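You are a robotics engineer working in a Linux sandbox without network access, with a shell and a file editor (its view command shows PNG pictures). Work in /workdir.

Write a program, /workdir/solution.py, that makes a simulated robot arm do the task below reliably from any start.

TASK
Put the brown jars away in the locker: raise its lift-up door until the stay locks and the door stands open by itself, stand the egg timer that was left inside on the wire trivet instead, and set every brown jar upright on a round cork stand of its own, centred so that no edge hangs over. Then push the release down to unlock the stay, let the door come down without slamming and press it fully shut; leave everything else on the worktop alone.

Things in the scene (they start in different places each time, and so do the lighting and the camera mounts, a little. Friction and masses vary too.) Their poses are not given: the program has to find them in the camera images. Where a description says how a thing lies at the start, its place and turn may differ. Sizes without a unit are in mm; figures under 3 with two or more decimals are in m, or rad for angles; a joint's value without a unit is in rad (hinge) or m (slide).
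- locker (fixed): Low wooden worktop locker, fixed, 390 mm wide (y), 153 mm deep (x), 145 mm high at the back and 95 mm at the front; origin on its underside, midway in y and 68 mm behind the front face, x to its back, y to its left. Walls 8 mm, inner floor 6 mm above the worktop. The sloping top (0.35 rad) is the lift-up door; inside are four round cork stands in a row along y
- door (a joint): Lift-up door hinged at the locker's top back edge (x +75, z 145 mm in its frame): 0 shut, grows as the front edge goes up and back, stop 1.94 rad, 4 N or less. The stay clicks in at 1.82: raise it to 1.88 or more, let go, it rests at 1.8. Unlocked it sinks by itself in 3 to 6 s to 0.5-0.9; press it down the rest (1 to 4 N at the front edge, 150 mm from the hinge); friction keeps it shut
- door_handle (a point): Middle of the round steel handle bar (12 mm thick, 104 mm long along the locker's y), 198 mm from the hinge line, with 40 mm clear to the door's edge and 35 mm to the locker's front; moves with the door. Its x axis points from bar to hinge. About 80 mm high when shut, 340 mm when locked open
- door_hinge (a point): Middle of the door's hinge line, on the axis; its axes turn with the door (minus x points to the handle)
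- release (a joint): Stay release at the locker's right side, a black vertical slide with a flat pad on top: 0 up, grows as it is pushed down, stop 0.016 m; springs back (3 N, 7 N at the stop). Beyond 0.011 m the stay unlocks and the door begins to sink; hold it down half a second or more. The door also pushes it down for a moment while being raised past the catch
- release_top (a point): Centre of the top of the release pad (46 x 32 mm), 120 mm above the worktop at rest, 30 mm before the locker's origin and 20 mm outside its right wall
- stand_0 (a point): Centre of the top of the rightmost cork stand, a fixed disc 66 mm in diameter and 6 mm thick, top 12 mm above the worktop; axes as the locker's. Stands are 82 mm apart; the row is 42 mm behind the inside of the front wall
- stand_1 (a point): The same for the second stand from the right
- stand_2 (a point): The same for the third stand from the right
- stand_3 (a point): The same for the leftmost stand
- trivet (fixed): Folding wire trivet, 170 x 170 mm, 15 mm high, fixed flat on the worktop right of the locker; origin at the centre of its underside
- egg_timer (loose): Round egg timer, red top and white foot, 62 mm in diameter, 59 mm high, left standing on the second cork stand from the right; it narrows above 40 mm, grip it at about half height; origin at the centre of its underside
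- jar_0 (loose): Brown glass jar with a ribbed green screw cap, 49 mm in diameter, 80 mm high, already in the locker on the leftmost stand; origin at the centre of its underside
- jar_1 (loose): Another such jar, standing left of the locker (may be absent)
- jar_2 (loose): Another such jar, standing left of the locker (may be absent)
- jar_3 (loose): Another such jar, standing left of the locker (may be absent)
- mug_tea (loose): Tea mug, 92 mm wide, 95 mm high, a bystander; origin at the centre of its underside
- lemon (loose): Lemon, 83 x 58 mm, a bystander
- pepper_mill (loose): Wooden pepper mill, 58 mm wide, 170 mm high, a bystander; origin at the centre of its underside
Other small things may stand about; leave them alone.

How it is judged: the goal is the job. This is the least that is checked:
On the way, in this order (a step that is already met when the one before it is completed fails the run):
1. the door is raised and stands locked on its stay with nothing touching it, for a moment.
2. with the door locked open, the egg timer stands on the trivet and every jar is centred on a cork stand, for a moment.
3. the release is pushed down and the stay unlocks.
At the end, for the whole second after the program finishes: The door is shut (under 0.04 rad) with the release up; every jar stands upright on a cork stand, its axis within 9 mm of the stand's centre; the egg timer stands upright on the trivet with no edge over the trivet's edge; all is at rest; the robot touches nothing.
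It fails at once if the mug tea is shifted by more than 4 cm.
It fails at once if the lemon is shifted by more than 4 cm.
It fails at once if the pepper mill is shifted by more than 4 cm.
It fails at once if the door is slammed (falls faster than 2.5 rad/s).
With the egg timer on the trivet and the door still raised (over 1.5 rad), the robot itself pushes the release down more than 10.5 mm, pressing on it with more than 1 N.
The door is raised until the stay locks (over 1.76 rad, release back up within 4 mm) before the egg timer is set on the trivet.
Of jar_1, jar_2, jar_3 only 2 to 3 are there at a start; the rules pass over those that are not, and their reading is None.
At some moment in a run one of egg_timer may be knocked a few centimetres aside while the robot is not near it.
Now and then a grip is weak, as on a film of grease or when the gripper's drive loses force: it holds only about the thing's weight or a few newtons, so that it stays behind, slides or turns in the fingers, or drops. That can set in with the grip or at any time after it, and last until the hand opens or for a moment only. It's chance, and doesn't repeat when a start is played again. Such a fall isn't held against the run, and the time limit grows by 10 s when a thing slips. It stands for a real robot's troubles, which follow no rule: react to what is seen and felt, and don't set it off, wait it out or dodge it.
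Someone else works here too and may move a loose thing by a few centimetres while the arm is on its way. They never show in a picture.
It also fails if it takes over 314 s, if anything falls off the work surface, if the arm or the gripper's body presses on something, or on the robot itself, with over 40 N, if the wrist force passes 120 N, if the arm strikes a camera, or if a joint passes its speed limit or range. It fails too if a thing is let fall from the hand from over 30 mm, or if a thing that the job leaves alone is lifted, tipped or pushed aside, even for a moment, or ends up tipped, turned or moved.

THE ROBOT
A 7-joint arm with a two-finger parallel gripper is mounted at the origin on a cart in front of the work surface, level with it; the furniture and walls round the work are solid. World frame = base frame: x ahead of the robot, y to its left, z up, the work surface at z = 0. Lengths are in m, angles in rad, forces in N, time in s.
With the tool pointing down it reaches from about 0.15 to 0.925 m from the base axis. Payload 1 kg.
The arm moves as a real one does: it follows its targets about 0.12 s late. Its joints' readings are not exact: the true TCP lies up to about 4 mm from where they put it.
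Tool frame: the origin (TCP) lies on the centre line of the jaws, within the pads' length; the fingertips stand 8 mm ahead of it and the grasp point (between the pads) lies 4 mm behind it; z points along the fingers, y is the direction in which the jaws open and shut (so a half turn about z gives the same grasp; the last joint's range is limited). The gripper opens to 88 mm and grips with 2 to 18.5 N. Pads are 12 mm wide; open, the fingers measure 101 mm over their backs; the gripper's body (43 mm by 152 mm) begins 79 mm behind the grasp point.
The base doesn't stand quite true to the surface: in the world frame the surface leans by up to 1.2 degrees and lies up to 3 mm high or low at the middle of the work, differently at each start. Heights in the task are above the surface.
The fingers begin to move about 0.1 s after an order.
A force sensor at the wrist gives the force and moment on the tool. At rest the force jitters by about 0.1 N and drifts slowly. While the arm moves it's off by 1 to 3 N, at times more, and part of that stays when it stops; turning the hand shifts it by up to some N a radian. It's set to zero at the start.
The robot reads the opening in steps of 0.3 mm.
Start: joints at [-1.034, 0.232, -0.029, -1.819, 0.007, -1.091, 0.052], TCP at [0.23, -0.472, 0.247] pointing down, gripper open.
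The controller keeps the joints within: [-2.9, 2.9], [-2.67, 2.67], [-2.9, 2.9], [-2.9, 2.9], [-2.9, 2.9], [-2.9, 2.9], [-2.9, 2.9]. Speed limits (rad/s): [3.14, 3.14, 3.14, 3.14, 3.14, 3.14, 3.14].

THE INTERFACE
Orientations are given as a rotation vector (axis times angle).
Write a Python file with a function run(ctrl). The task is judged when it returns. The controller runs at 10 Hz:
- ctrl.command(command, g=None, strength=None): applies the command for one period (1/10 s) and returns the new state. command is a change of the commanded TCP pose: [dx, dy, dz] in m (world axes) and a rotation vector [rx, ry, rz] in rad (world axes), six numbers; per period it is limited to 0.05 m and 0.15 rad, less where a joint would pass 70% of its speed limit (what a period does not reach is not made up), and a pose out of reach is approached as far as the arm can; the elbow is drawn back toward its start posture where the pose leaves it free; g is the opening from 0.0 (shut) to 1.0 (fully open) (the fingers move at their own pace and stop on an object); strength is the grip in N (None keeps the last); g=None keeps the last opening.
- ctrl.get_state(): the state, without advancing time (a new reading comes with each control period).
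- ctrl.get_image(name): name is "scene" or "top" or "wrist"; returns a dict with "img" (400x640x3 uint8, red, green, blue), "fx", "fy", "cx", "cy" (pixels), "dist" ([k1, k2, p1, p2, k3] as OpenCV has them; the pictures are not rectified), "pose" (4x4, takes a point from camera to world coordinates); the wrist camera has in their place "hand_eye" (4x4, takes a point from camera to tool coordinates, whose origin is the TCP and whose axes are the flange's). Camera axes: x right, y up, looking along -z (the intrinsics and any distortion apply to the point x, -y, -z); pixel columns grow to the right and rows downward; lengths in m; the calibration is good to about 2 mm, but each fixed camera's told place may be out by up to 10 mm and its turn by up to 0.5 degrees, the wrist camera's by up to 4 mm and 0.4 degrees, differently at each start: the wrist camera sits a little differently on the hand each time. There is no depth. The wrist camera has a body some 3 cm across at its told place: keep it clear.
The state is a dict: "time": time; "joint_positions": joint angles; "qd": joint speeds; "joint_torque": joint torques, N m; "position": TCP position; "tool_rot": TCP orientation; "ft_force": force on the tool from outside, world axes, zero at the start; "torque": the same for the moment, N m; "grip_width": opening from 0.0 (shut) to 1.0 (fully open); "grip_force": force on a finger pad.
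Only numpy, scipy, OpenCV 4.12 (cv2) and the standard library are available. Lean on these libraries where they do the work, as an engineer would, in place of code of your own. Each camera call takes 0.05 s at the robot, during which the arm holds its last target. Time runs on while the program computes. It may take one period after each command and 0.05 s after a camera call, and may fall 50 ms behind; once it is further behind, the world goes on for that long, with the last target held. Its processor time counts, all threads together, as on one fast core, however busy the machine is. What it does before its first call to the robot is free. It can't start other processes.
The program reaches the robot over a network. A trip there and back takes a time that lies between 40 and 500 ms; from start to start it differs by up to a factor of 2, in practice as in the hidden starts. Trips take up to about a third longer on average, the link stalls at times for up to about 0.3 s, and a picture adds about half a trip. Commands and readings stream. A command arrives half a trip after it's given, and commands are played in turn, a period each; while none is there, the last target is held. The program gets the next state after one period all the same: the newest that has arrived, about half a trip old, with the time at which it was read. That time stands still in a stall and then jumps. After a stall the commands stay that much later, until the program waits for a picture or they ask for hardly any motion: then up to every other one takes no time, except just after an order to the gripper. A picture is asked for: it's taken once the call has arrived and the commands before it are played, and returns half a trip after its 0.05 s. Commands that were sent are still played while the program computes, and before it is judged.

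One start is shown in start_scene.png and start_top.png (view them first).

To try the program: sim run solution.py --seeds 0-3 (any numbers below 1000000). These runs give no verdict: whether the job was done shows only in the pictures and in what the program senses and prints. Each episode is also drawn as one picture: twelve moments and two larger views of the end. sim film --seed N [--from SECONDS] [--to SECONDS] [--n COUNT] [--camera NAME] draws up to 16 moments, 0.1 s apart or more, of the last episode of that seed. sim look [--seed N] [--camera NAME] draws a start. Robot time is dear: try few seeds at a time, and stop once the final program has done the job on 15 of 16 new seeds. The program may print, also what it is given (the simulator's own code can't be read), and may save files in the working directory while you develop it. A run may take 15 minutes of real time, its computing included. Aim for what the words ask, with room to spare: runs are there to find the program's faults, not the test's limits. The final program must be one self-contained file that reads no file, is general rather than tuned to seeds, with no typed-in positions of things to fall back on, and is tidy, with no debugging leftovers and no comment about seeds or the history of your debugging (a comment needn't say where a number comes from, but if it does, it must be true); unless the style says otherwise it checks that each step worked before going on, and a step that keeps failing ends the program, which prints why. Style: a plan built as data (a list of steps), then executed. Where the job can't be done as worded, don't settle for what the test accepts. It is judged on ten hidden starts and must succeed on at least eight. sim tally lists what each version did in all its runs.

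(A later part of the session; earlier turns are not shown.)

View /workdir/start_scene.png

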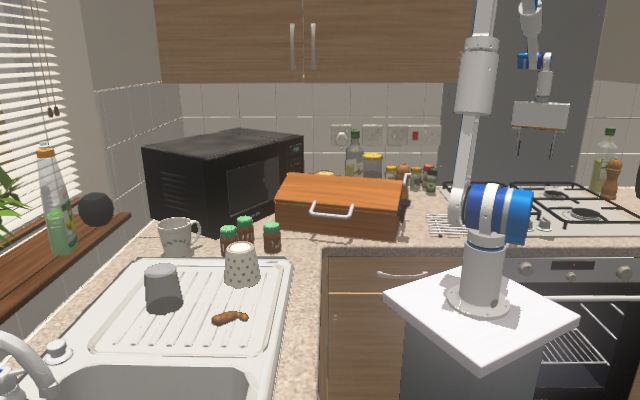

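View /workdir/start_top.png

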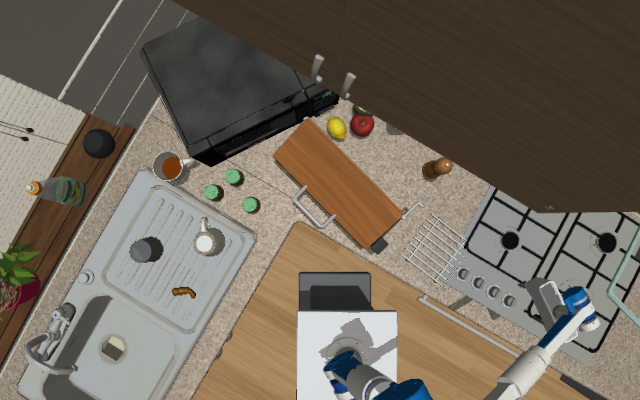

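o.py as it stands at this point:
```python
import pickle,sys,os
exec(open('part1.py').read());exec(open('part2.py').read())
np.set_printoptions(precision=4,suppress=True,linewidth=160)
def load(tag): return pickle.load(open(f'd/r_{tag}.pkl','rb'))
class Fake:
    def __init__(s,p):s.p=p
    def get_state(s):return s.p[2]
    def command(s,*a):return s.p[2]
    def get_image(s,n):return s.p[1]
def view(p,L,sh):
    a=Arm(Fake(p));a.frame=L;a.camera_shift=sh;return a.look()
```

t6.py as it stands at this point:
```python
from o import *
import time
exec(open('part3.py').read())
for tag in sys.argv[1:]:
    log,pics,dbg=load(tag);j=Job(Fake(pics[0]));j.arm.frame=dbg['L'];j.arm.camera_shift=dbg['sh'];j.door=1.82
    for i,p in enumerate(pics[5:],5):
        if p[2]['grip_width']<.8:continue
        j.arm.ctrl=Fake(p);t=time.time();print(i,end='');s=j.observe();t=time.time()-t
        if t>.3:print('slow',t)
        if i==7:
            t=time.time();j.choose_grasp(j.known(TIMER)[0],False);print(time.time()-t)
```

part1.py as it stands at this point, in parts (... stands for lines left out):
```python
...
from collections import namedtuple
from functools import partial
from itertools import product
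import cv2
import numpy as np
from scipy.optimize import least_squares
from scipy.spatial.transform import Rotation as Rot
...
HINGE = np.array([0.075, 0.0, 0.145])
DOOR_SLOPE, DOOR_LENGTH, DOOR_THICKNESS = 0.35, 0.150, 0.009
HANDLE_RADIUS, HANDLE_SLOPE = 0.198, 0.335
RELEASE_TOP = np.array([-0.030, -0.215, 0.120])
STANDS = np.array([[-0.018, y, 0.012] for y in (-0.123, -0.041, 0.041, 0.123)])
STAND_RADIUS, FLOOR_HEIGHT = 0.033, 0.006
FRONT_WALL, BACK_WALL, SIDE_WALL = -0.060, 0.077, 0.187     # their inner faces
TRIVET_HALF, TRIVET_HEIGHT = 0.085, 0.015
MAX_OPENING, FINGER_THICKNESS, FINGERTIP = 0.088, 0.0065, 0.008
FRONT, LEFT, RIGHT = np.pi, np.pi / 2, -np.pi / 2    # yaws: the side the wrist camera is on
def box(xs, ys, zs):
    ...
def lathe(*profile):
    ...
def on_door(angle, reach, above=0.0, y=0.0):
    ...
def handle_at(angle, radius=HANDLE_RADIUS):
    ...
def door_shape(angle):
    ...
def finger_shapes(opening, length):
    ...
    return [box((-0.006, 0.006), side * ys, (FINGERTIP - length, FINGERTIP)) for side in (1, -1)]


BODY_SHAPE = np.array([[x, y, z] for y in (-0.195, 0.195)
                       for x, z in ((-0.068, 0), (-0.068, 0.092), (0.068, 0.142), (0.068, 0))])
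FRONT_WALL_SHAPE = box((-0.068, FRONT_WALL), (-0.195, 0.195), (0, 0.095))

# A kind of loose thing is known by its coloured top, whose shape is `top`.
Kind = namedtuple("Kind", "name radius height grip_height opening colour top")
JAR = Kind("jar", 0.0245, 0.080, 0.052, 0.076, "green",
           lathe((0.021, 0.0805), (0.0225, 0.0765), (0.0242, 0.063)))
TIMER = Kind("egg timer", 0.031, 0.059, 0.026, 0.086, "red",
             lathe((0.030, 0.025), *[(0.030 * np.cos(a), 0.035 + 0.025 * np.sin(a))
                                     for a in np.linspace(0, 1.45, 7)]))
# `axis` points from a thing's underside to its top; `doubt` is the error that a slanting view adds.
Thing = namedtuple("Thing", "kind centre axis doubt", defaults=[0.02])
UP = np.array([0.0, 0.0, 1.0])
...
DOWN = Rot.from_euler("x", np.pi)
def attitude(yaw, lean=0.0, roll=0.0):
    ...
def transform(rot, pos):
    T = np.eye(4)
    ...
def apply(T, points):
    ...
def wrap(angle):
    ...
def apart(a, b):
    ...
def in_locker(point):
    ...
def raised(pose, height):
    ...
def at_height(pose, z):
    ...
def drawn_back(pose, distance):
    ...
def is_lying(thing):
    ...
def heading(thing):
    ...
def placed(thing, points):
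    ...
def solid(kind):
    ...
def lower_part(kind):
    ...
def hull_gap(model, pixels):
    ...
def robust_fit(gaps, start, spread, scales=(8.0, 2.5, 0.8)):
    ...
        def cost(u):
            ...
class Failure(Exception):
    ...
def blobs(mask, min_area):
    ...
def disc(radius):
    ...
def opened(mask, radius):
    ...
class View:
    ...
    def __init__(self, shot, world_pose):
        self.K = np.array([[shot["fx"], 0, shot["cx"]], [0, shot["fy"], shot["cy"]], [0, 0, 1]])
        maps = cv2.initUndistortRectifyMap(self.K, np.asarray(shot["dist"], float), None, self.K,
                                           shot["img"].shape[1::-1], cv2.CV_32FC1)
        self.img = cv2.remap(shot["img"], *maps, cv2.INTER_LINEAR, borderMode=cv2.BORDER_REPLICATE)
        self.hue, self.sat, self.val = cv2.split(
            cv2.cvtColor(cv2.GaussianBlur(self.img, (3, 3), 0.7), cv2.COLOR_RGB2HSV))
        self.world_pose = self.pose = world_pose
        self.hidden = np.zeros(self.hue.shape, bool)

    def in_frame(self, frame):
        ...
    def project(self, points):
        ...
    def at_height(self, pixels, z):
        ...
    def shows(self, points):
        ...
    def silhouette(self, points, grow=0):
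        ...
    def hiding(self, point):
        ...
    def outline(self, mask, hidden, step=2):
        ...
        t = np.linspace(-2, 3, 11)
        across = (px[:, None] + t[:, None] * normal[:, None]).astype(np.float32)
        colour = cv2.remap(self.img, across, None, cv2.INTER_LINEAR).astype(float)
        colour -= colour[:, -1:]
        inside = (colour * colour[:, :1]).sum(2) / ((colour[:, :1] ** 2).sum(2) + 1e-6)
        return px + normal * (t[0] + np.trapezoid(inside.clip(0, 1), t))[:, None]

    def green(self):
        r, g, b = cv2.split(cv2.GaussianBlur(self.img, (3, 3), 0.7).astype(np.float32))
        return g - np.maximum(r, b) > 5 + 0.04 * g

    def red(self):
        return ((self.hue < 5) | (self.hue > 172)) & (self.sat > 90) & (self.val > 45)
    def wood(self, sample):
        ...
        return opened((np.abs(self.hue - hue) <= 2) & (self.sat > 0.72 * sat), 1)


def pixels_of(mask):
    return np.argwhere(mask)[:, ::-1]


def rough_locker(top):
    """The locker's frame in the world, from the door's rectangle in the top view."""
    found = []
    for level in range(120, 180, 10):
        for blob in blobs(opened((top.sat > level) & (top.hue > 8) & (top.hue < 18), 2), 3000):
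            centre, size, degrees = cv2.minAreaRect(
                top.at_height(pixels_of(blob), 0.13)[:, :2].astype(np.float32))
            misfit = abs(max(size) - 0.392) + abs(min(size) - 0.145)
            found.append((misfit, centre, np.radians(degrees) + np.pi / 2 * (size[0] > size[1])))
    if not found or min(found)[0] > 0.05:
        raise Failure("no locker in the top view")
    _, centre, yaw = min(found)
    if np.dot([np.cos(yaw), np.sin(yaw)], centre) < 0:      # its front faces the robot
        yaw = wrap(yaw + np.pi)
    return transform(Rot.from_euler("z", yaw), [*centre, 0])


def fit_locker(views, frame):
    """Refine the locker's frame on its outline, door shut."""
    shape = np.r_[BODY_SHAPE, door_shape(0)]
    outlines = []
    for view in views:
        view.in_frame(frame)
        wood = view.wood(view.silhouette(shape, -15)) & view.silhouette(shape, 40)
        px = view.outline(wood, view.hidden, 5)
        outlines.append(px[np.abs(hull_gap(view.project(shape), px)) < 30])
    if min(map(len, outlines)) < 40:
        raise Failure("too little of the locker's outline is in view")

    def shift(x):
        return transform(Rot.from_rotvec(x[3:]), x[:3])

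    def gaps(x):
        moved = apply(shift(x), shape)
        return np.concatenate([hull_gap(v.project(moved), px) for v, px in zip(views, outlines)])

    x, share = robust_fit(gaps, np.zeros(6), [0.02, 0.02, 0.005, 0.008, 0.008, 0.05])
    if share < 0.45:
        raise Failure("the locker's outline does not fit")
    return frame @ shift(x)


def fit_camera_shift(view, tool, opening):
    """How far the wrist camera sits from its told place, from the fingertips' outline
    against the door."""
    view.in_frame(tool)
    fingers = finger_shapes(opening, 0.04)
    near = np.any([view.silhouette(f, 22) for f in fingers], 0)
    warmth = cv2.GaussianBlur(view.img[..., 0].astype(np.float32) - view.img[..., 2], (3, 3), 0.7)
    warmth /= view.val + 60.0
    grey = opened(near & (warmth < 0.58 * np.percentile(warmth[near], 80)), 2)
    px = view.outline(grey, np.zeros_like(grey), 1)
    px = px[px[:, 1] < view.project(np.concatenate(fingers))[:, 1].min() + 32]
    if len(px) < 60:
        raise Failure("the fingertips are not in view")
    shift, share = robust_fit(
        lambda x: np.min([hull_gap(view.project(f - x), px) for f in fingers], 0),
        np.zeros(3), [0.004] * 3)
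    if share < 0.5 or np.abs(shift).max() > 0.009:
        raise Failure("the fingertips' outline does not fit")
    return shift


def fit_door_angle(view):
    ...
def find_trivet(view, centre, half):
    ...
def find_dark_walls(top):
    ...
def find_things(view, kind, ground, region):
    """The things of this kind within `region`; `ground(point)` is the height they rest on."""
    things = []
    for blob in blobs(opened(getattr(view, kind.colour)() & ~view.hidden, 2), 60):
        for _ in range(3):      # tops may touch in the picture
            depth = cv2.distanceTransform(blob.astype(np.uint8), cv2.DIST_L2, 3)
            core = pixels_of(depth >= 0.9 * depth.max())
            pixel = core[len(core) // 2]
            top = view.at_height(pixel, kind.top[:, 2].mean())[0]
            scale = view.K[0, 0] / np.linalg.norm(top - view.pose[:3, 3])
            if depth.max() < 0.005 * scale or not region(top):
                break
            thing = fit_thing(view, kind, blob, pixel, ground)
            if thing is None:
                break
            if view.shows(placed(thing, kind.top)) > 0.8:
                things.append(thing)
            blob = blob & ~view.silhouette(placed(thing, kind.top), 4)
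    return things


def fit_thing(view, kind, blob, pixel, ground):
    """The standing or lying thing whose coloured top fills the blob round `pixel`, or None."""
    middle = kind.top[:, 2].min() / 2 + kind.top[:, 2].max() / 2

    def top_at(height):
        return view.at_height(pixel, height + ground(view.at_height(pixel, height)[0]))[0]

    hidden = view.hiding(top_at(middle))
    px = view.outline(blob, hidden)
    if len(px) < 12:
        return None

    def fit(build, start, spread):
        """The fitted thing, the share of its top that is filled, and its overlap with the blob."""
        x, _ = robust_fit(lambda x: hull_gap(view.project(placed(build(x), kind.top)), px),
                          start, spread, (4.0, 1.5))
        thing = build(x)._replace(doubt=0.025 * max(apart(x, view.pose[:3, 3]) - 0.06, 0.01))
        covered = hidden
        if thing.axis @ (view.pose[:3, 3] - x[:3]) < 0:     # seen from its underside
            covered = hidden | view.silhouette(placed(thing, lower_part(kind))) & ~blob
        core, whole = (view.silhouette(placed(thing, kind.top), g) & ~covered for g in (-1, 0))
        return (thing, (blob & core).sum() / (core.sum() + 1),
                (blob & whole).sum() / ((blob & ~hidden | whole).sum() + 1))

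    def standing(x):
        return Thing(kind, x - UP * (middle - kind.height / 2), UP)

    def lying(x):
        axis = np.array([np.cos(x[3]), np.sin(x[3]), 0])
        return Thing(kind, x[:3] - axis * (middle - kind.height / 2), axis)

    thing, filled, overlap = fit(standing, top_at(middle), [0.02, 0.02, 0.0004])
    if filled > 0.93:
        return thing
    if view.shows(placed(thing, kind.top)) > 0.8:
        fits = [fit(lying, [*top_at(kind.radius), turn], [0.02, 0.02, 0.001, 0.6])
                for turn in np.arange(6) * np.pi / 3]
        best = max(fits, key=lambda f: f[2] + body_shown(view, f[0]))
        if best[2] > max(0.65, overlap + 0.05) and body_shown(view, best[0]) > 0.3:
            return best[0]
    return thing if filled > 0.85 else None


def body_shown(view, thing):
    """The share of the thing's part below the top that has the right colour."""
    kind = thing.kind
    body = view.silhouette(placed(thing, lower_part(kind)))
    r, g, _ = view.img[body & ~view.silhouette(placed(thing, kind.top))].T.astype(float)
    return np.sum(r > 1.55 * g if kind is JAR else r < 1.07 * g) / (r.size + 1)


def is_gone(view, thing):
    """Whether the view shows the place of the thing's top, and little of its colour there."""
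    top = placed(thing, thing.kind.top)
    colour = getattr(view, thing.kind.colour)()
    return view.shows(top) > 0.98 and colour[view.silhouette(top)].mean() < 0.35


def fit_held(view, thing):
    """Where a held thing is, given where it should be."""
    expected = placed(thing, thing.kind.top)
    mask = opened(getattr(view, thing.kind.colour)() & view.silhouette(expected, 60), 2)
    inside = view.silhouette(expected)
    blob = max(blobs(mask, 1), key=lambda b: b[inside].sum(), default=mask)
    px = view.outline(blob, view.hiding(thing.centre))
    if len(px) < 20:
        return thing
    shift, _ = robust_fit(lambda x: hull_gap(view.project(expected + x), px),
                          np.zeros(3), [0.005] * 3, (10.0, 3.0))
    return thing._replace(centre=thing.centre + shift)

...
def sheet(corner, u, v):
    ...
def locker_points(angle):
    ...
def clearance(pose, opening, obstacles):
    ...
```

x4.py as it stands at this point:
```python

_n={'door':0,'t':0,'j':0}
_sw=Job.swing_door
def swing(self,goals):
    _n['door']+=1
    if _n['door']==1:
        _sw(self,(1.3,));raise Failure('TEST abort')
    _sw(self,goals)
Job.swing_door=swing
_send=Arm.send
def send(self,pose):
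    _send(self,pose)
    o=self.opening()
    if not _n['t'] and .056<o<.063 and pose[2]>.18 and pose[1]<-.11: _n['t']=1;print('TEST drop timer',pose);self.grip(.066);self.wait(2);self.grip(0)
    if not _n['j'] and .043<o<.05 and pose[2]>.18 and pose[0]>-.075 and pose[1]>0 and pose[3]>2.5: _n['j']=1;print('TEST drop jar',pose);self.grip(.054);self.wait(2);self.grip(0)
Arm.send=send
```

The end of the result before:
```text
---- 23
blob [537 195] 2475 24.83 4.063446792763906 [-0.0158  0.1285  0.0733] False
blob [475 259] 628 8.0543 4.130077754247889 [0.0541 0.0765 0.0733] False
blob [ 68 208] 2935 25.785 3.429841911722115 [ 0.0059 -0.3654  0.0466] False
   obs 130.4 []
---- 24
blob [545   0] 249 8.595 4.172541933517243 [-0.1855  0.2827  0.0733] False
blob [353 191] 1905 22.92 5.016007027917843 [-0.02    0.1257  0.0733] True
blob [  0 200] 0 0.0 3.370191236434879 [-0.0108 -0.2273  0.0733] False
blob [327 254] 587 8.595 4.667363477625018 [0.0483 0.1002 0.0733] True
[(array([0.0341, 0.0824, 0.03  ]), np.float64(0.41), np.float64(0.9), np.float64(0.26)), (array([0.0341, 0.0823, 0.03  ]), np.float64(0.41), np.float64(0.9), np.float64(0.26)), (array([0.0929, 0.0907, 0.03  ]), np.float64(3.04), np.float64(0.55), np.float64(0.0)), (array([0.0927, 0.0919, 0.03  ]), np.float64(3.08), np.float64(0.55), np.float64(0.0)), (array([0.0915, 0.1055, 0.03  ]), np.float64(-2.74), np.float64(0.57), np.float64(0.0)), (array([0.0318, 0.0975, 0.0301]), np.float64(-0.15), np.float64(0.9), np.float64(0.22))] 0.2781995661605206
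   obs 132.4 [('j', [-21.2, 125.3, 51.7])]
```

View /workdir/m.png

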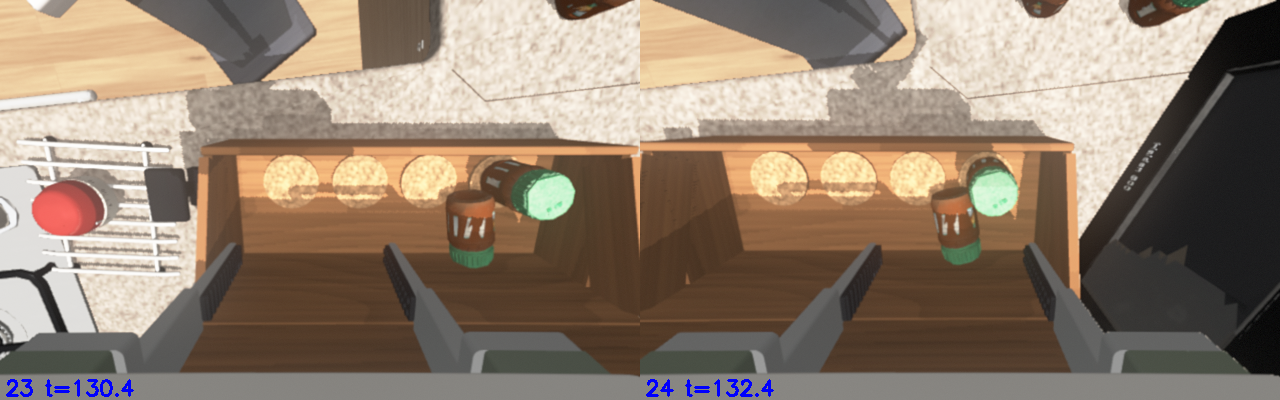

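```bash
cd /workdir; python -c "
from o import *
out=[]
for tag,i in(('439388',24),('439388',22),('249812',15),('249812',25),('249812',29),('249812',30)):
    log,pics,dbg=load(tag);f=cv2.GaussianBlur(pics[i][1]['img'].astype('f4'),(0,0),1)
    h=(f[...,1]-f[...,2])/(f[...,0]-f[...,2]+3).clip(1)
    h[f[...,0]-f[...,2]<12]=1
    out.append(np.hstack([pics[i][1]['img'][...,::-1],cv2.applyColorMap(((f[...,0]/(f[...,1]+1)-1)*255).clip(0,255).astype('u1'),cv2.COLORMAP_TURBO),cv2.applyColorMap(((h-.2)*640).clip(0,255).astype('u1'),cv2.COLORMAP_TURBO)])[80:330])
cv2.imwrite('m.png',np.vstack(out))"
```

View /workdir/m.png

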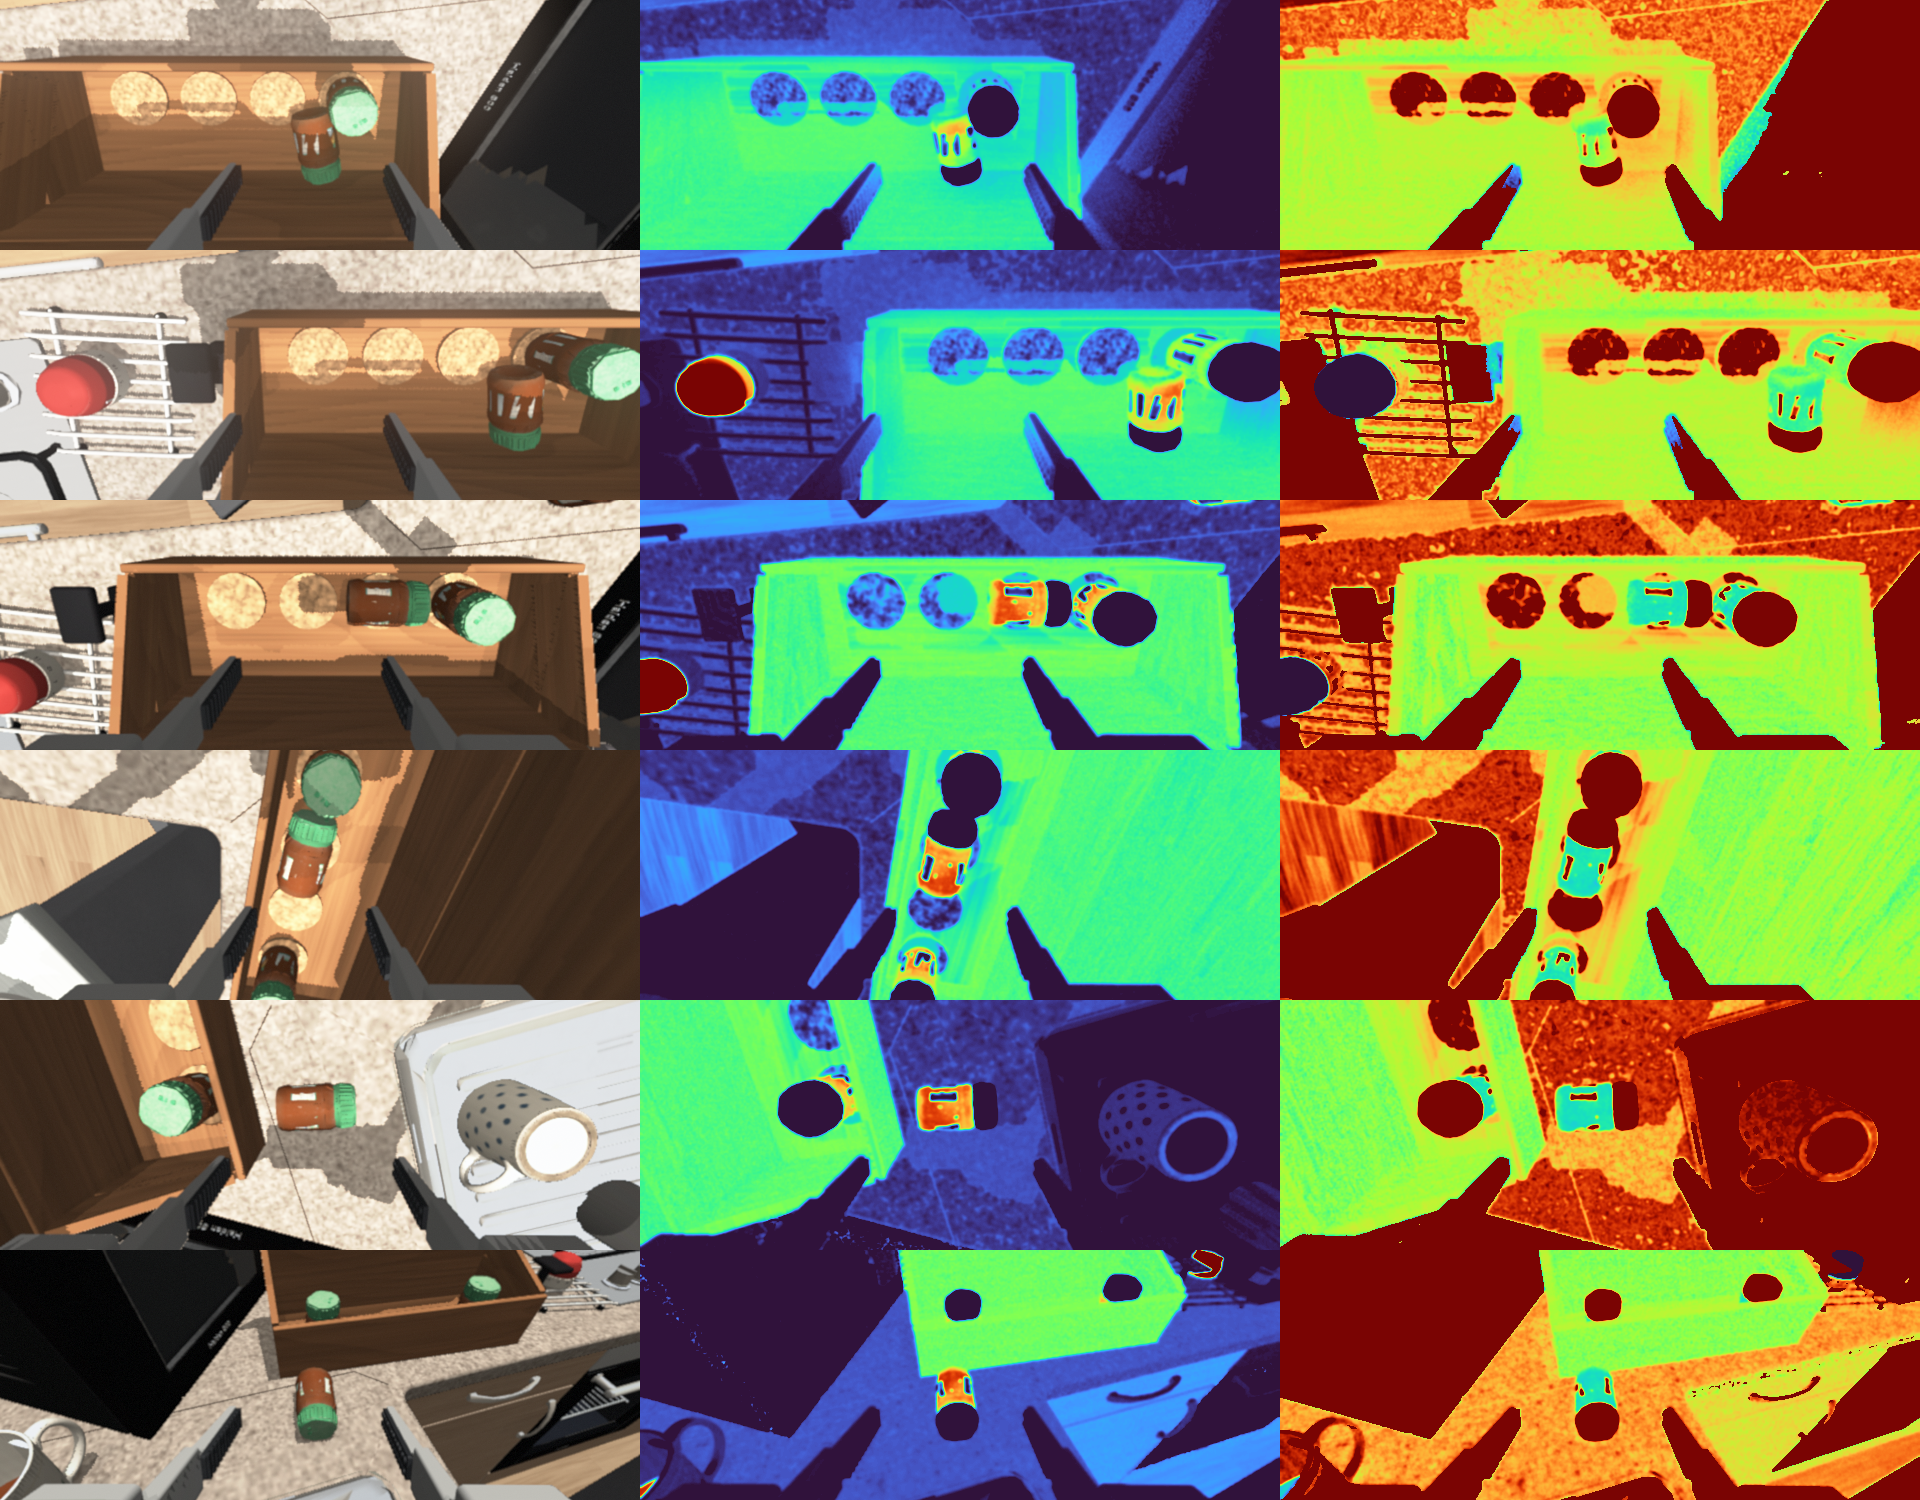

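```bash
cd /workdir; python - <<'E'
s=open('part1.py').read()
s=s.replace('''# A kind of loose thing is known by its coloured top, whose shape is `top`.
Kind = namedtuple("Kind", "name radius height grip_height opening colour top")''','''# A kind of loose thing is known by its top, of shape `top`, and by the colour of its lower part.
Kind = namedtuple("Kind", "name radius height grip_height opening colour lower_colour top")''')
s=s.replace('"green",\n','"green", "brown",\n').replace('"red",\n','"red", "white",\n')
s=s.replace('''        self.hue, self.sat, self.val = cv2.split(
            cv2.cvtColor(cv2.GaussianBlur(self.img, (3, 3), 0.7), cv2.COLOR_RGB2HSV))
''','''        smooth = cv2.GaussianBlur(self.img, (3, 3), 0.7)
        self.r, self.g, self.b = cv2.split(smooth.astype(np.float32))
        self.hue, self.sat, self.val = cv2.split(cv2.cvtColor(smooth, cv2.COLOR_RGB2HSV))
''')
a=s.index("    def green(");b=s.index("    def wood(")
s=s[:a]+'''    def coloured(self, colour):
        r, g, b = self.r, self.g, self.b
        if colour == "green":
            return g - np.maximum(r, b) > 5 + 0.04 * g
        if colour == "red":
            return ((self.hue < 5) | (self.hue > 172)) & (self.sat > 90) & (self.val > 45)
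        if colour == "brown":       # redder than the locker's wood, in light or shade
            return (r - b > 12) & (g - b < 0.39 * (r - b + 3)) & (g - b > 0.2 * (r - b))
        return (self.sat < 22) & (self.val > 70)

'''+s[b:]
s=s.replace("getattr(view, kind.colour)()","view.coloured(kind.colour)").replace("getattr(view, thing.kind.colour)()","view.coloured(thing.kind.colour)")
s=s.replace('''    warmth = cv2.GaussianBlur(view.img[..., 0].astype(np.float32) - view.img[..., 2], (3, 3), 0.7)
    warmth /= view.val + 60.0
''','''    warmth = (view.r - view.b) / (view.val + 60.0)
''')
a=s.index("def fit_thing(");b=s.index("def is_gone(")
s=s[:a]+'''def fit_thing(view, kind, blob, pixel, ground):
    """The standing or lying thing whose coloured top fills the blob round `pixel`, or None."""
    def top_at(height):
        return view.at_height(pixel, height + ground(view.at_height(pixel, height)[0]))[0]

    middle = kind.top[:, 2].min() / 2 + kind.top[:, 2].max() / 2
    hidden = view.hiding(top_at(middle))
    px = view.outline(blob, hidden)
    if len(px) < 12:
        return None
    base, _ = robust_fit(lambda x: hull_gap(view.project(kind.top + x), px),
                         top_at(middle) - UP * middle, [0.02, 0.02, 0.0004], (4.0, 1.5))
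    thing = Thing(kind, base + UP * kind.height / 2, UP)
    core = view.silhouette(kind.top + base, -1) & ~hidden
    filled = (blob & core).sum() / (core.sum() + 1)
    if filled < 0.93 and view.shows(kind.top + base) > 0.8:
        lying = fit_lying(view, kind, blob, top_at(kind.radius), middle - kind.height / 2)
        thing = lying or (thing if filled > 0.85 else None)
    elif filled < 0.85:
        thing = None
    slant = apart(base, view.pose[:3, 3]) - 0.06
    return thing and thing._replace(doubt=0.025 * max(slant, 0.01))


def fit_lying(view, kind, blob, top, offset):
    """The lying thing whose top, `offset` from its centre, is near the point `top`, fitted to
    the outlines of the top and of the whole; None if no such thing fills the picture there."""
    hidden = view.hiding(top)
    lower = view.coloured(kind.lower_colour) & view.silhouette(top + lathe((kind.height, 0)), 6)
    joined = cv2.morphologyEx((opened(lower, 1) | blob).astype(np.uint8), cv2.MORPH_CLOSE, disc(4))
    whole = max(blobs(joined, 1), key=lambda b: (b & blob).sum())
    top_px, whole_px = view.outline(blob, hidden), view.outline(whole, hidden, 3)
    shapes = kind.top, np.r_[lower_part(kind), kind.top]

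    def build(x):
        axis = np.array([np.cos(x[3]), np.sin(x[3]), 0])
        return Thing(kind, x[:3] - offset * axis, axis)

    def gaps(x):
        return np.concatenate([hull_gap(view.project(placed(build(x), shape)), px)
                               for shape, px in zip(shapes, (top_px, whole_px))])

    def match(thing):
        above, every = (view.silhouette(placed(thing, shape)) & ~hidden for shape in shapes)
        below = every & ~above
        return min((blob & above).sum() / (above.sum() + 1), (whole & below).sum() / (below.sum() + 1))

    start = max((np.r_[top, turn] for turn in np.radians(np.arange(0, 360, 15))),
                key=lambda x: match(build(x)))
    thing = build(robust_fit(gaps, start, [0.01, 0.01, 0.001, 0.3], (4.0, 1.5))[0])
    print('   lying?',thing.centre,heading(thing),match(thing))#D
    return thing if match(thing) > 0.6 else None


'''+s[b:]
open('part1.py','w').write(s)
E
python t6.py 439388 249812 510625 328423 332221 653339| grep -A1 -e "lying?" | cut -c1-190
```

```text
5   lying? [-0.0161  0.1315  0.0308] 0.4748250364631959 0.7957244655581948
   lying? [-0.0251 -0.0291  0.0431] -1.3997435707841526 0.32
   obs 32.3 [('j', [-133.6, 125.1, 40.0]), ('jL0.47', [-16.1, 131.5, 30.8]), ('e', [-48.1, -27.4, 41.5])]
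6   lying? [-0.0199  0.1299  0.0367] 0.4388227105793838 0.7760532150776053
   lying? [-0.026  -0.0282  0.0431] -1.3650417152535053 0.2927215189873418
   obs 33.1 [('j', [-133.7, 124.8, 40.0]), ('jL0.44', [-19.9, 129.9, 36.7]), ('e', [-49.5, -31.9, 41.5])]
--
24   lying? [0.0446 0.0911 0.0283] 0.14011758772949073 0.5349952061361457
   obs 132.4 [('j', [-21.2, 125.3, 51.7])]
--
29   lying? [0.0442 0.0911 0.0282] 0.14854969057444417 0.5372848948374761
   obs 154.4 [('j', [-21.4, 125.4, 51.7])]
--
34   lying? [0.0411 0.0899 0.0278] 0.1778862492369533 0.5131195335276968
   obs 175.9 [('j', [-21.3, 125.4, 51.6])]
--
39   lying? [0.0446 0.0905 0.0281] 0.18243685256975214 0.543245869776482
   obs 197.8 [('j', [-21.3, 125.4, 51.6])]
--
15   lying? [-0.0207  0.0431  0.0359] 1.5619789710139909 0.7200321802091714
   obs 93.8 [('jL1.56', [-20.7, 43.1, 35.9])]
16   lying? [-0.0224  0.0425  0.0345] 1.568596035817209 0.8843283582089553
   obs 95.3 [('j', [-144.5, 231.6, 40.6]), ('jL1.57', [-22.4, 42.5, 34.5]), ('j', [-17.9, 122.1, 52.2])]
17   lying? [-0.0192  0.044   0.035 ] 1.5559806655162605 0.6127023661270237
   obs 97.3 [('jL1.56', [-19.2, 44.0, 35.0])]
--
23   lying? [-0.0223  0.0424  0.0345] 1.5730524700417947 0.8643592142188962
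   obs 120.9 [('jL1.57', [-22.3, 42.4, 34.5]), ('j', [-17.9, 121.9, 52.2])]
24   lying? [-0.0192  0.0438  0.035 ] 1.5545807154482867 0.6106965174129353
   obs 122.7 [('jL1.55', [-19.2, 43.8, 35.0]), ('j', [-18.6, -123.1, 52.1])]
26   lying? [-0.0216  0.0418  0.0335] 1.524254809747391 0.8821279554937413
   obs 133.3 [('jL1.52', [-21.6, 41.8, 33.5])]
--
28   lying? [-0.1424  0.2024  0.0254] 2.9946587803307474 0.8447298828862864
   obs 148.3 [('j', [-20.4, 120.7, 52.0]), ('jL2.99', [-142.4, 202.4, 25.4])]
29   lying? [-0.1404  0.1545  0.0231] 3.011364826171668 0.9028954802259888
   obs 155.3 [('j', [-20.3, 120.6, 52.0]), ('jL3.01', [-140.4, 154.5, 23.1])]
30   lying? [-0.1438  0.1552  0.0248] 3.0295792146978964 0.9244558258642765
   obs 160.4 [('jL3.03', [-143.8, 155.2, 24.8])]
31   lying? [-0.1432  0.1531  0.0247] 3.030740756403151 0.842911877394636
   obs 164.0 [('jL3.03', [-143.2, 153.1, 24.7])]
--
30   lying? [-0.0109  0.1289  0.0309] 0.4596740432487406 0.7132616487455197
   lying? [-0.0132 -0.052   0.0303] 0.10994989534482946 0.007722007722007722
   lying? [0.051  0.0438 0.0302] 3.0297419126287237 0.0
   obs 158.4 [('jL0.46', [-10.9, 128.9, 30.9])]
--
31   lying? [-0.0108  0.1284  0.0309] 0.4751912252441711 0.7173524150268337
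   lying? [-0.0135 -0.05    0.0302] 0.029357458133459247 0.003883495145631068
   lying? [0.0519 0.0415 0.0302] 2.958161969431269 0.000999000999000999
   obs 159.2 [('jL0.48', [-10.8, 128.4, 30.9])]
--
25   lying? [ 0.0278 -0.0178  0.0307] -1.9634672355787173 0.5172137710168134
   obs 136.6 [('j', [-15.2, 123.4, 52.0])]
26   lying? [ 0.031  -0.0178  0.0307] -2.0663101902414054 0.48457792207792205
   obs 137.4 [('j', [-15.2, 123.3, 52.0])]
--
25   lying? [ 0.0375 -0.0213  0.0312] -1.808816839342015 0.49604221635883905
   obs 140.5 [('j', [-20.3, 125.1, 52.0])]
26   lying? [ 0.0198 -0.176   0.0317] 1.8177197458287213 0.874051593323217
   lying? [ 0.0342 -0.0217  0.0311] -1.6258362646563909 0.48095238095238096
   obs 141.3 [('j', [-20.4, 124.9, 52.0]), ('jL1.82', [19.8, -176.0, 31.7])]
--
34   lying? [0.0256 0.0189 0.0306] 1.4056647120763919 0.5895196506550219
   lying? [ 0.0285 -0.0214  0.0305] -2.090826180971577 0.5242290748898678
   obs 165.2 []
35   lying? [0.0277 0.02   0.0306] 1.4485985667982428 0.5704845814977973
   lying? [ 0.0347 -0.0228  0.0306] -1.618714786056531 0.5035799522673031
   obs 166.0 []
```

```bash
cd /workdir; python - <<'E'
s=open('part1.py').read()
s=s.replace('''        below = every & ~above
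        return min((blob & above).sum() / (above.sum() + 1), (whole & below).sum() / (below.sum() + 1))
''','''        return min(share(above, blob), share(whole, above), share(whole, every & ~above))
''')
s=s.replace('''    core = view.silhouette(kind.top + base, -1) & ~hidden
    filled = (blob & core).sum() / (core.sum() + 1)
''','''    filled = share(blob, view.silhouette(kind.top + base, -1) & ~hidden)
''')
s=s.replace('''def rough_locker(''','''def share(mask, region):
    """The share of the region that the mask covers."""
    return np.count_nonzero(mask & region) / max(np.count_nonzero(region), 1)


def rough_locker(''')
s=s.replace("x, share = robust_fit","x, agreed = robust_fit").replace("if share < 0.45","if agreed < 0.45").replace("shift, share = robust_fit","shift, agreed = robust_fit").replace("if share < 0.5","if agreed < 0.5")
s=s.replace("colour[view.silhouette(top)].mean() < 0.35","share(colour, view.silhouette(top)) < 0.35")
s=s.replace("match(thing) > 0.6","match(thing) > 0.65")
open('part1.py','w').write(s)
E
python t6.py 439388 249812 | grep -A1 -e "lying?" -e slow| cut -c1-190 | grep -v -e "^--"; cat part1.py part2.py part3.py x4.py rec.py | sed "s/_n={'door':0,'t':0/_n={'door':1,'t':1/" > dev.py; sim run dev.py --seeds 9 | tail -n +16
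```

```text
5   lying? [-0.0161  0.1315  0.0308] 0.4748250364631959 0.7079646017699115
   lying? [-0.0251 -0.0291  0.0431] -1.3997435707841526 0.4166666666666667
   obs 32.3 [('j', [-133.6, 125.1, 40.0]), ('jL0.47', [-16.1, 131.5, 30.8]), ('e', [-48.1, -27.4, 41.5])]
6   lying? [-0.0199  0.1299  0.0367] 0.4388227105793838 0.7209821428571429
   lying? [-0.026  -0.0282  0.0431] -1.3741984579840232 0.39278131634819535
   obs 33.1 [('j', [-133.7, 124.8, 40.0]), ('jL0.44', [-19.9, 129.9, 36.7]), ('e', [-49.5, -31.9, 41.5])]
24   lying? [0.0446 0.0911 0.0283] 0.14011758772949073 0.5485908649173955
   obs 132.4 [('j', [-21.2, 125.3, 51.7])]
29   lying? [0.0442 0.0911 0.0282] 0.14854969057444417 0.5553928745729624
   obs 154.4 [('j', [-21.4, 125.4, 51.7])]
34   lying? [0.0411 0.0899 0.0278] 0.1778862492369533 0.5133689839572193
   obs 175.9 [('j', [-21.3, 125.4, 51.6])]
39   lying? [0.0446 0.0905 0.0281] 0.18243685256975214 0.5450980392156862
   obs 197.8 [('j', [-21.3, 125.4, 51.6])]
15   lying? [-0.0207  0.0431  0.0359] 1.5616495032351758 0.9140802422407267
   obs 93.8 [('jL1.56', [-20.7, 43.1, 35.9])]
16   lying? [-0.0224  0.0425  0.0345] 1.569292520247215 0.8417408506429278
   obs 95.3 [('j', [-144.5, 231.6, 40.6]), ('jL1.57', [-22.4, 42.5, 34.5]), ('j', [-17.9, 122.1, 52.2])]
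17   lying? [-0.0192  0.044   0.0349] 1.5558957658523997 0.8818787241500176
   obs 97.3 [('jL1.56', [-19.2, 44.0, 34.9])]
23   lying? [-0.0223  0.0424  0.0345] 1.5730524700417947 0.8438409311348206
   obs 120.9 [('jL1.57', [-22.3, 42.4, 34.5]), ('j', [-17.9, 121.9, 52.2])]
24   lying? [-0.0192  0.0438  0.0349] 1.5545521175572516 0.8862167982770998
   obs 122.7 [('jL1.55', [-19.2, 43.8, 34.9]), ('j', [-18.6, -123.1, 52.1])]
26   lying? [-0.0216  0.0417  0.0335] 1.5240588407292197 0.8822813423752391
   obs 133.3 [('jL1.52', [-21.6, 41.7, 33.5])]
28   lying? [-0.1424  0.2024  0.0254] 2.994221269099819 0.5101651842439644
   obs 148.3 [('j', [-20.4, 120.7, 52.0])]
29   lying? [-0.1404  0.1545  0.0231] 3.011364826171668 0.9021052631578947
   obs 155.3 [('j', [-20.3, 120.6, 52.0]), ('jL3.01', [-140.4, 154.5, 23.1])]
30   lying? [-0.1438  0.1552  0.0248] 3.0295792146978964 0.9250480461242793
   obs 160.4 [('jL3.03', [-143.8, 155.2, 24.8])]
31   lying? [-0.1432  0.1531  0.0247] 3.030740756403151 0.8431272355646398
   obs 164.0 [('jL3.03', [-143.2, 153.1, 24.7])]
       placed True [ 0.3308 -0.0107  4.4972] [-2.2882 -0.3908  9.7886]
       obs 61.1 [('e', [10.2, -356.5, 44.9])]
     61.1 s  done: stand the egg timer on the trivet
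       grasp (array([-0.1321,  0.1232,  0.0527,  3.1416,  0.    ,  0.    ]), 0.076) 0.05613380433595188
       obs 69.6 [('j', [-215.6, 178.8, 39.9]), ('j', [-206.9, 290.6, 40.3]), ('j', [-135.0, 121.1, 40.1]), ('j', [-22.9, 121.9, 51.9])]
       grasp (array([-0.135 ,  0.1211,  0.0521,  3.1416,  0.    ,  0.    ]), 0.076) 0.04932999488717501
       obs 71.4 [('j', [-214.6, 178.6, 40.5]), ('j', [-134.2, 121.6, 40.2])]
       held [-0.7191 -0.134   1.7214] 0.0469 [-0.8673 -0.8382 -1.1102] 18.0
    TEST drop jar [-0.0686  0.0828  0.19    3.1416  0.      0.    ]
       obs 82.9 []
     82.9 s  not done: get 2 jars on stands: the jar slipped from the fingers
       lying? [0.0466 0.0198 0.0294] 1.6276732557755254 0.9072501632919661
       obs 84.8 [('jL1.63', [46.6, 19.8, 29.4])]
       lying? [0.0422 0.016  0.0307] 1.6241696102548804 0.8765192027224112
       obs 86.9 [('j', [-20.0, 118.0, 51.7]), ('jL1.62', [42.2, 16.0, 30.7])]
       lying? [0.0463 0.0193 0.029 ] 1.6041452896830837 0.8537074148296593
       obs 88.8 [('jL1.60', [46.3, 19.3, 29.0])]
       grasp (array([-0.02  ,  0.118 ,  0.0637,  3.1416,  0.    ,  0.    ]), 0.076) 0.018367714822087412
       obs 90.9 [('j', [-20.0, 117.3, 51.6])]
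       grasp (array([-0.02  ,  0.1173,  0.0636,  3.1416,  0.    ,  0.    ]), 0.076) 0.018344769836713133
       obs 92.6 [('j', [-20.6, 117.3, 51.9])]
       held [-0.5726 -0.3508  0.3701] 0.0466 [-1.1851 -0.9818 -0.9913] 18.0
       held [-0.6212 -0.3773  0.3836] 0.0466 [-1.2015 -0.8984 -0.8758] 18.0
       placed False [-0.0637  0.2172 -9.3359] [-1.4241  0.0809  1.3795]
       obs 107.2 [('j', [-17.8, 123.8, 51.7])]
    107.2 s  not done: get 2 jars on stands: the check afterwards failed
       lying? [0.0421 0.016  0.031 ] 1.624517269985709 0.8808945065629558
       obs 109.1 [('j', [-17.5, 123.8, 51.7]), ('jL1.62', [42.1, 16.0, 31.0])]
       lying? [0.0458 0.02   0.0288] 1.6096180570121852 0.888135593220339
       obs 111.0 [('jL1.61', [45.8, 20.0, 28.8])]
       grasp (array([-0.2146,  0.1786,  0.0525,  3.1416,  0.    ,  0.    ]), 0.076) 0.04302705496540225
       obs 113.8 [('j', [-216.5, 176.9, 40.1]), ('j', [-208.1, 289.5, 40.2])]
       grasp (array([-0.2165,  0.1769,  0.0521,  3.1416,  0.    ,  0.    ]), 0.076) 0.04361698058363493
       obs 115.6 [('j', [-216.1, 176.4, 40.0]), ('j', [-208.0, 288.5, 40.5])]
       held [-0.8087 -0.1947  0.791 ] 0.0469 [-1.066  -0.8763 -1.3883] 18.0
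       held [-0.6824 -0.1438  0.4034] 0.0469 [-1.1995 -0.8262 -1.3975] 18.0
       placed True [0.7371 0.2382 1.1961] [-2.6399 -1.3384  8.8053]
       obs 132.0 [('j', [-17.0, -122.4, 52.1])]
    132.0 s  done: get 2 jars on stands
       lying? [0.0423 0.0159 0.0309] 1.6236788089480043 0.8893827160493827
       obs 134.0 [('j', [-17.2, 123.8, 51.7]), ('jL1.62', [42.3, 15.9, 30.9])]
       lying? [0.0461 0.0192 0.029 ] 1.6029106445617716 0.8671978751660027
       obs 135.8 [('j', [-18.3, -123.2, 52.2]), ('jL1.60', [46.1, 19.2, 29.0])]
       grasp (array([0.0461, 0.0192, 0.029 , 3.1737, 0.34  , 0.    ]), 0.088) 0.011008093669454978
       lying? [0.0447 0.0197 0.0295] 1.5889215423430616 0.9185667752442996
       obs 138.2 [('j', [-19.9, -121.8, 52.6]), ('j', [-15.9, 124.9, 52.4]), ('jL1.59', [44.7, 19.7, 29.5])]
       grasp (array([0.0447, 0.0197, 0.0295, 3.1597, 0.34  , 0.    ]), 0.088) 0.01041575737620575
       lying? [0.0466 0.0195 0.0276] 1.569345533141515 0.8680452246355251
       obs 140.7 [('j', [-16.7, 121.9, 53.9]), ('jL1.57', [46.6, 19.5, 27.6])]
       held [ 2.8507 -2.1067 -4.5024] 0.0805 [-0.875  -0.706  -0.9804] 17.8
       held [ 2.8573 -2.0693 -4.7497] 0.0805 [-0.1535 -0.6798 -1.1545] 17.8
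       placed True [0.283  0.2866 1.4128] [-2.013  -2.9351  5.2849]
       lying? [-0.1423  0.153   0.0236] -2.957538205312728 0.8913347309573725
       obs 161.2 [('j', [-18.9, 122.9, 52.3]), ('jL-2.96', [-142.3, 153.0, 23.6]), ('j', [-206.0, 289.3, 40.3])]
       grasp (array([-0.1541,  0.1508,  0.0236,  0.1841, -1.02  ,  0.    ]), 0.076) 0.05146917188062788
       lying? [-0.1435  0.1533  0.0247] -2.9181208510137733 0.8656441717791411
       obs 166.8 [('j', [-207.0, 291.6, 40.5]), ('jL-2.92', [-143.5, 153.3, 24.7])]
       grasp (array([-0.1552,  0.1506,  0.0247,  0.2235, -1.02  ,  0.    ]), 0.076) 0.05541855985352247
       lying? [-0.1434  0.1524  0.0243] -2.9106279069193164 0.8285505836575876
       obs 169.5 [('jL-2.91', [-143.4, 152.4, 24.3])]
       held [ 3.8516 -0.6241 -3.5955] 0.0466 [-0.5862  0.0208 -0.622 ] 18.0
       held [ 3.8318 -1.0865 -3.5781] 0.0466 [-0.9707 -0.7457 -1.0274] 18.0
       placed True [0.6528 1.8458 4.1092] [-1.1615 -1.2357  4.5913]
       obs 192.5 [('j', [-18.1, -123.2, 52.2]), ('j', [-9.3, -37.9, 52.3])]
    192.5 s  not done: get 3 jars on stands: the check afterwards failed
       obs 195.5 [('j', [-17.4, 124.1, 51.7]), ('j', [-11.5, -37.3, 52.1])]
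       obs 197.4 [('j', [-18.4, -122.7, 52.2]), ('j', [-8.0, -37.0, 51.8])]
       grasp (array([-0.008 , -0.037 ,  0.0638,  3.1416,  0.12  ,  0.    ]), 0.076) 0.016739854227063387
       obs 198.9 [('j', [-19.3, -123.2, 52.3]), ('j', [-8.8, -37.9, 51.9])]
       grasp (array([-0.0088, -0.0379,  0.0639,  2.618 ,  0.12  ,  0.    ]), 0.076) 0.017344500096174918
       obs 201.7 [('j', [-9.1, -37.8, 52.3])]
       held [ 0.3135 -0.1628 -0.8814] 0.0459 [-1.2029 -0.5347 -1.1118] 18.0
       held [ 0.4078 -0.0294 -1.0811] 0.0459 [-0.8419 -0.5832 -0.681 ] 18.0
       placed True [0.2737 0.0961 1.3619] [-2.5221 -1.7246  6.2437]
       obs 215.0 [('j', [-19.2, -122.7, 52.4]), ('j', [-17.2, -40.3, 52.1])]
    215.0 s  done: get 3 jars on stands
       grasp (array([-0.208 ,  0.2885,  0.0525,  3.6652,  0.12  ,  0.    ]), 0.076) 0.02696672528845989
       obs 218.1 [('j', [-209.4, 289.5, 40.0])]
       grasp (array([-0.2094,  0.2895,  0.052 ,  3.6652,  0.12  ,  0.    ]), 0.076) 0.027685619715840017
       obs 219.9 [('j', [-209.4, 289.1, 39.8])]
       held [  5.2815   4.3563 -14.4473] 0.0466 [-0.6403 -0.9728 -1.4994] 18.0
       held [-1.0217  0.0293  0.9707] 0.0466 [-1.0725 -0.6921 -1.369 ] 18.0
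       placed True [0.3753 0.2645 0.1117] [-2.2064 -1.5725  4.926 ]
       obs 236.4 [('j', [-18.7, -41.2, 52.1]), ('j', [-17.5, 41.4, 52.0]), ('j', [-16.5, 123.4, 52.1])]
    236.4 s  done: get 4 jars on stands
       obs 237.7 [('j', [-20.0, -40.7, 52.2]), ('j', [-18.4, 41.5, 51.8]), ('j', [-17.4, 124.1, 51.8])]
       obs 239.6 [('j', [-18.4, -122.7, 52.2]), ('j', [-16.7, -39.9, 52.1]), ('j', [-16.0, 42.2, 52.2])]
    239.6 s  done: keep every jar centred
       obs 246.1 [('e', [3.2, -405.3, 45.3])]
    246.1 s  not done: keep the egg timer on the trivet: the check afterwards failed
       grasp (array([ 0.0032, -0.4053,  0.0418, -1.5708,  0.    ,  0.    ]), 0.086) 0.13338746759134804
       obs 248.4 [('e', [4.3, -405.2, 45.0])]
       grasp (array([ 0.0043, -0.4052,  0.0415, -1.5708,  0.    ,  0.    ]), 0.086) 0.1332010908074837
       obs 250.3 [('e', [4.2, -405.3, 46.1])]
       held [ 0.8663 -0.3411 -2.814 ] 0.0599 [-0.1454 -0.782  -1.3684] 18.0
       held [ 0.944  -0.3808 -3.0959] 0.0599 [-0.3567 -0.9516 -1.1194] 18.0
       placed True [0.1318 0.0338 4.1104] [-3.1135  0.0595 11.7043]
       obs 263.9 [('e', [9.8, -357.4, 44.9])]
       obs 264.7 [('e', [9.6, -357.7, 44.9])]
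    264.7 s  done: keep the egg timer on the trivet
       release [ 0.0002 -0.0001 -0.014 ] [-4.7541 -2.3873 14.6287]
       door 0.7900000000000001 0.7900000000000001
    283.0 s  done: unlock the stay
       shut [-0.0001  0.0002  0.0011] [-6.8749 -1.8064 11.1836]
       door 0.010000000000000009
    293.0 s  done: press the door shut
       obs 300.1 [('e', [9.7, -357.4, 44.9])]
    300.1 s  done: leave the egg timer on the trivet
    tag 439388
seed 9 drawn, picture: /workdir/pics/film_15_9.png
1 run
```

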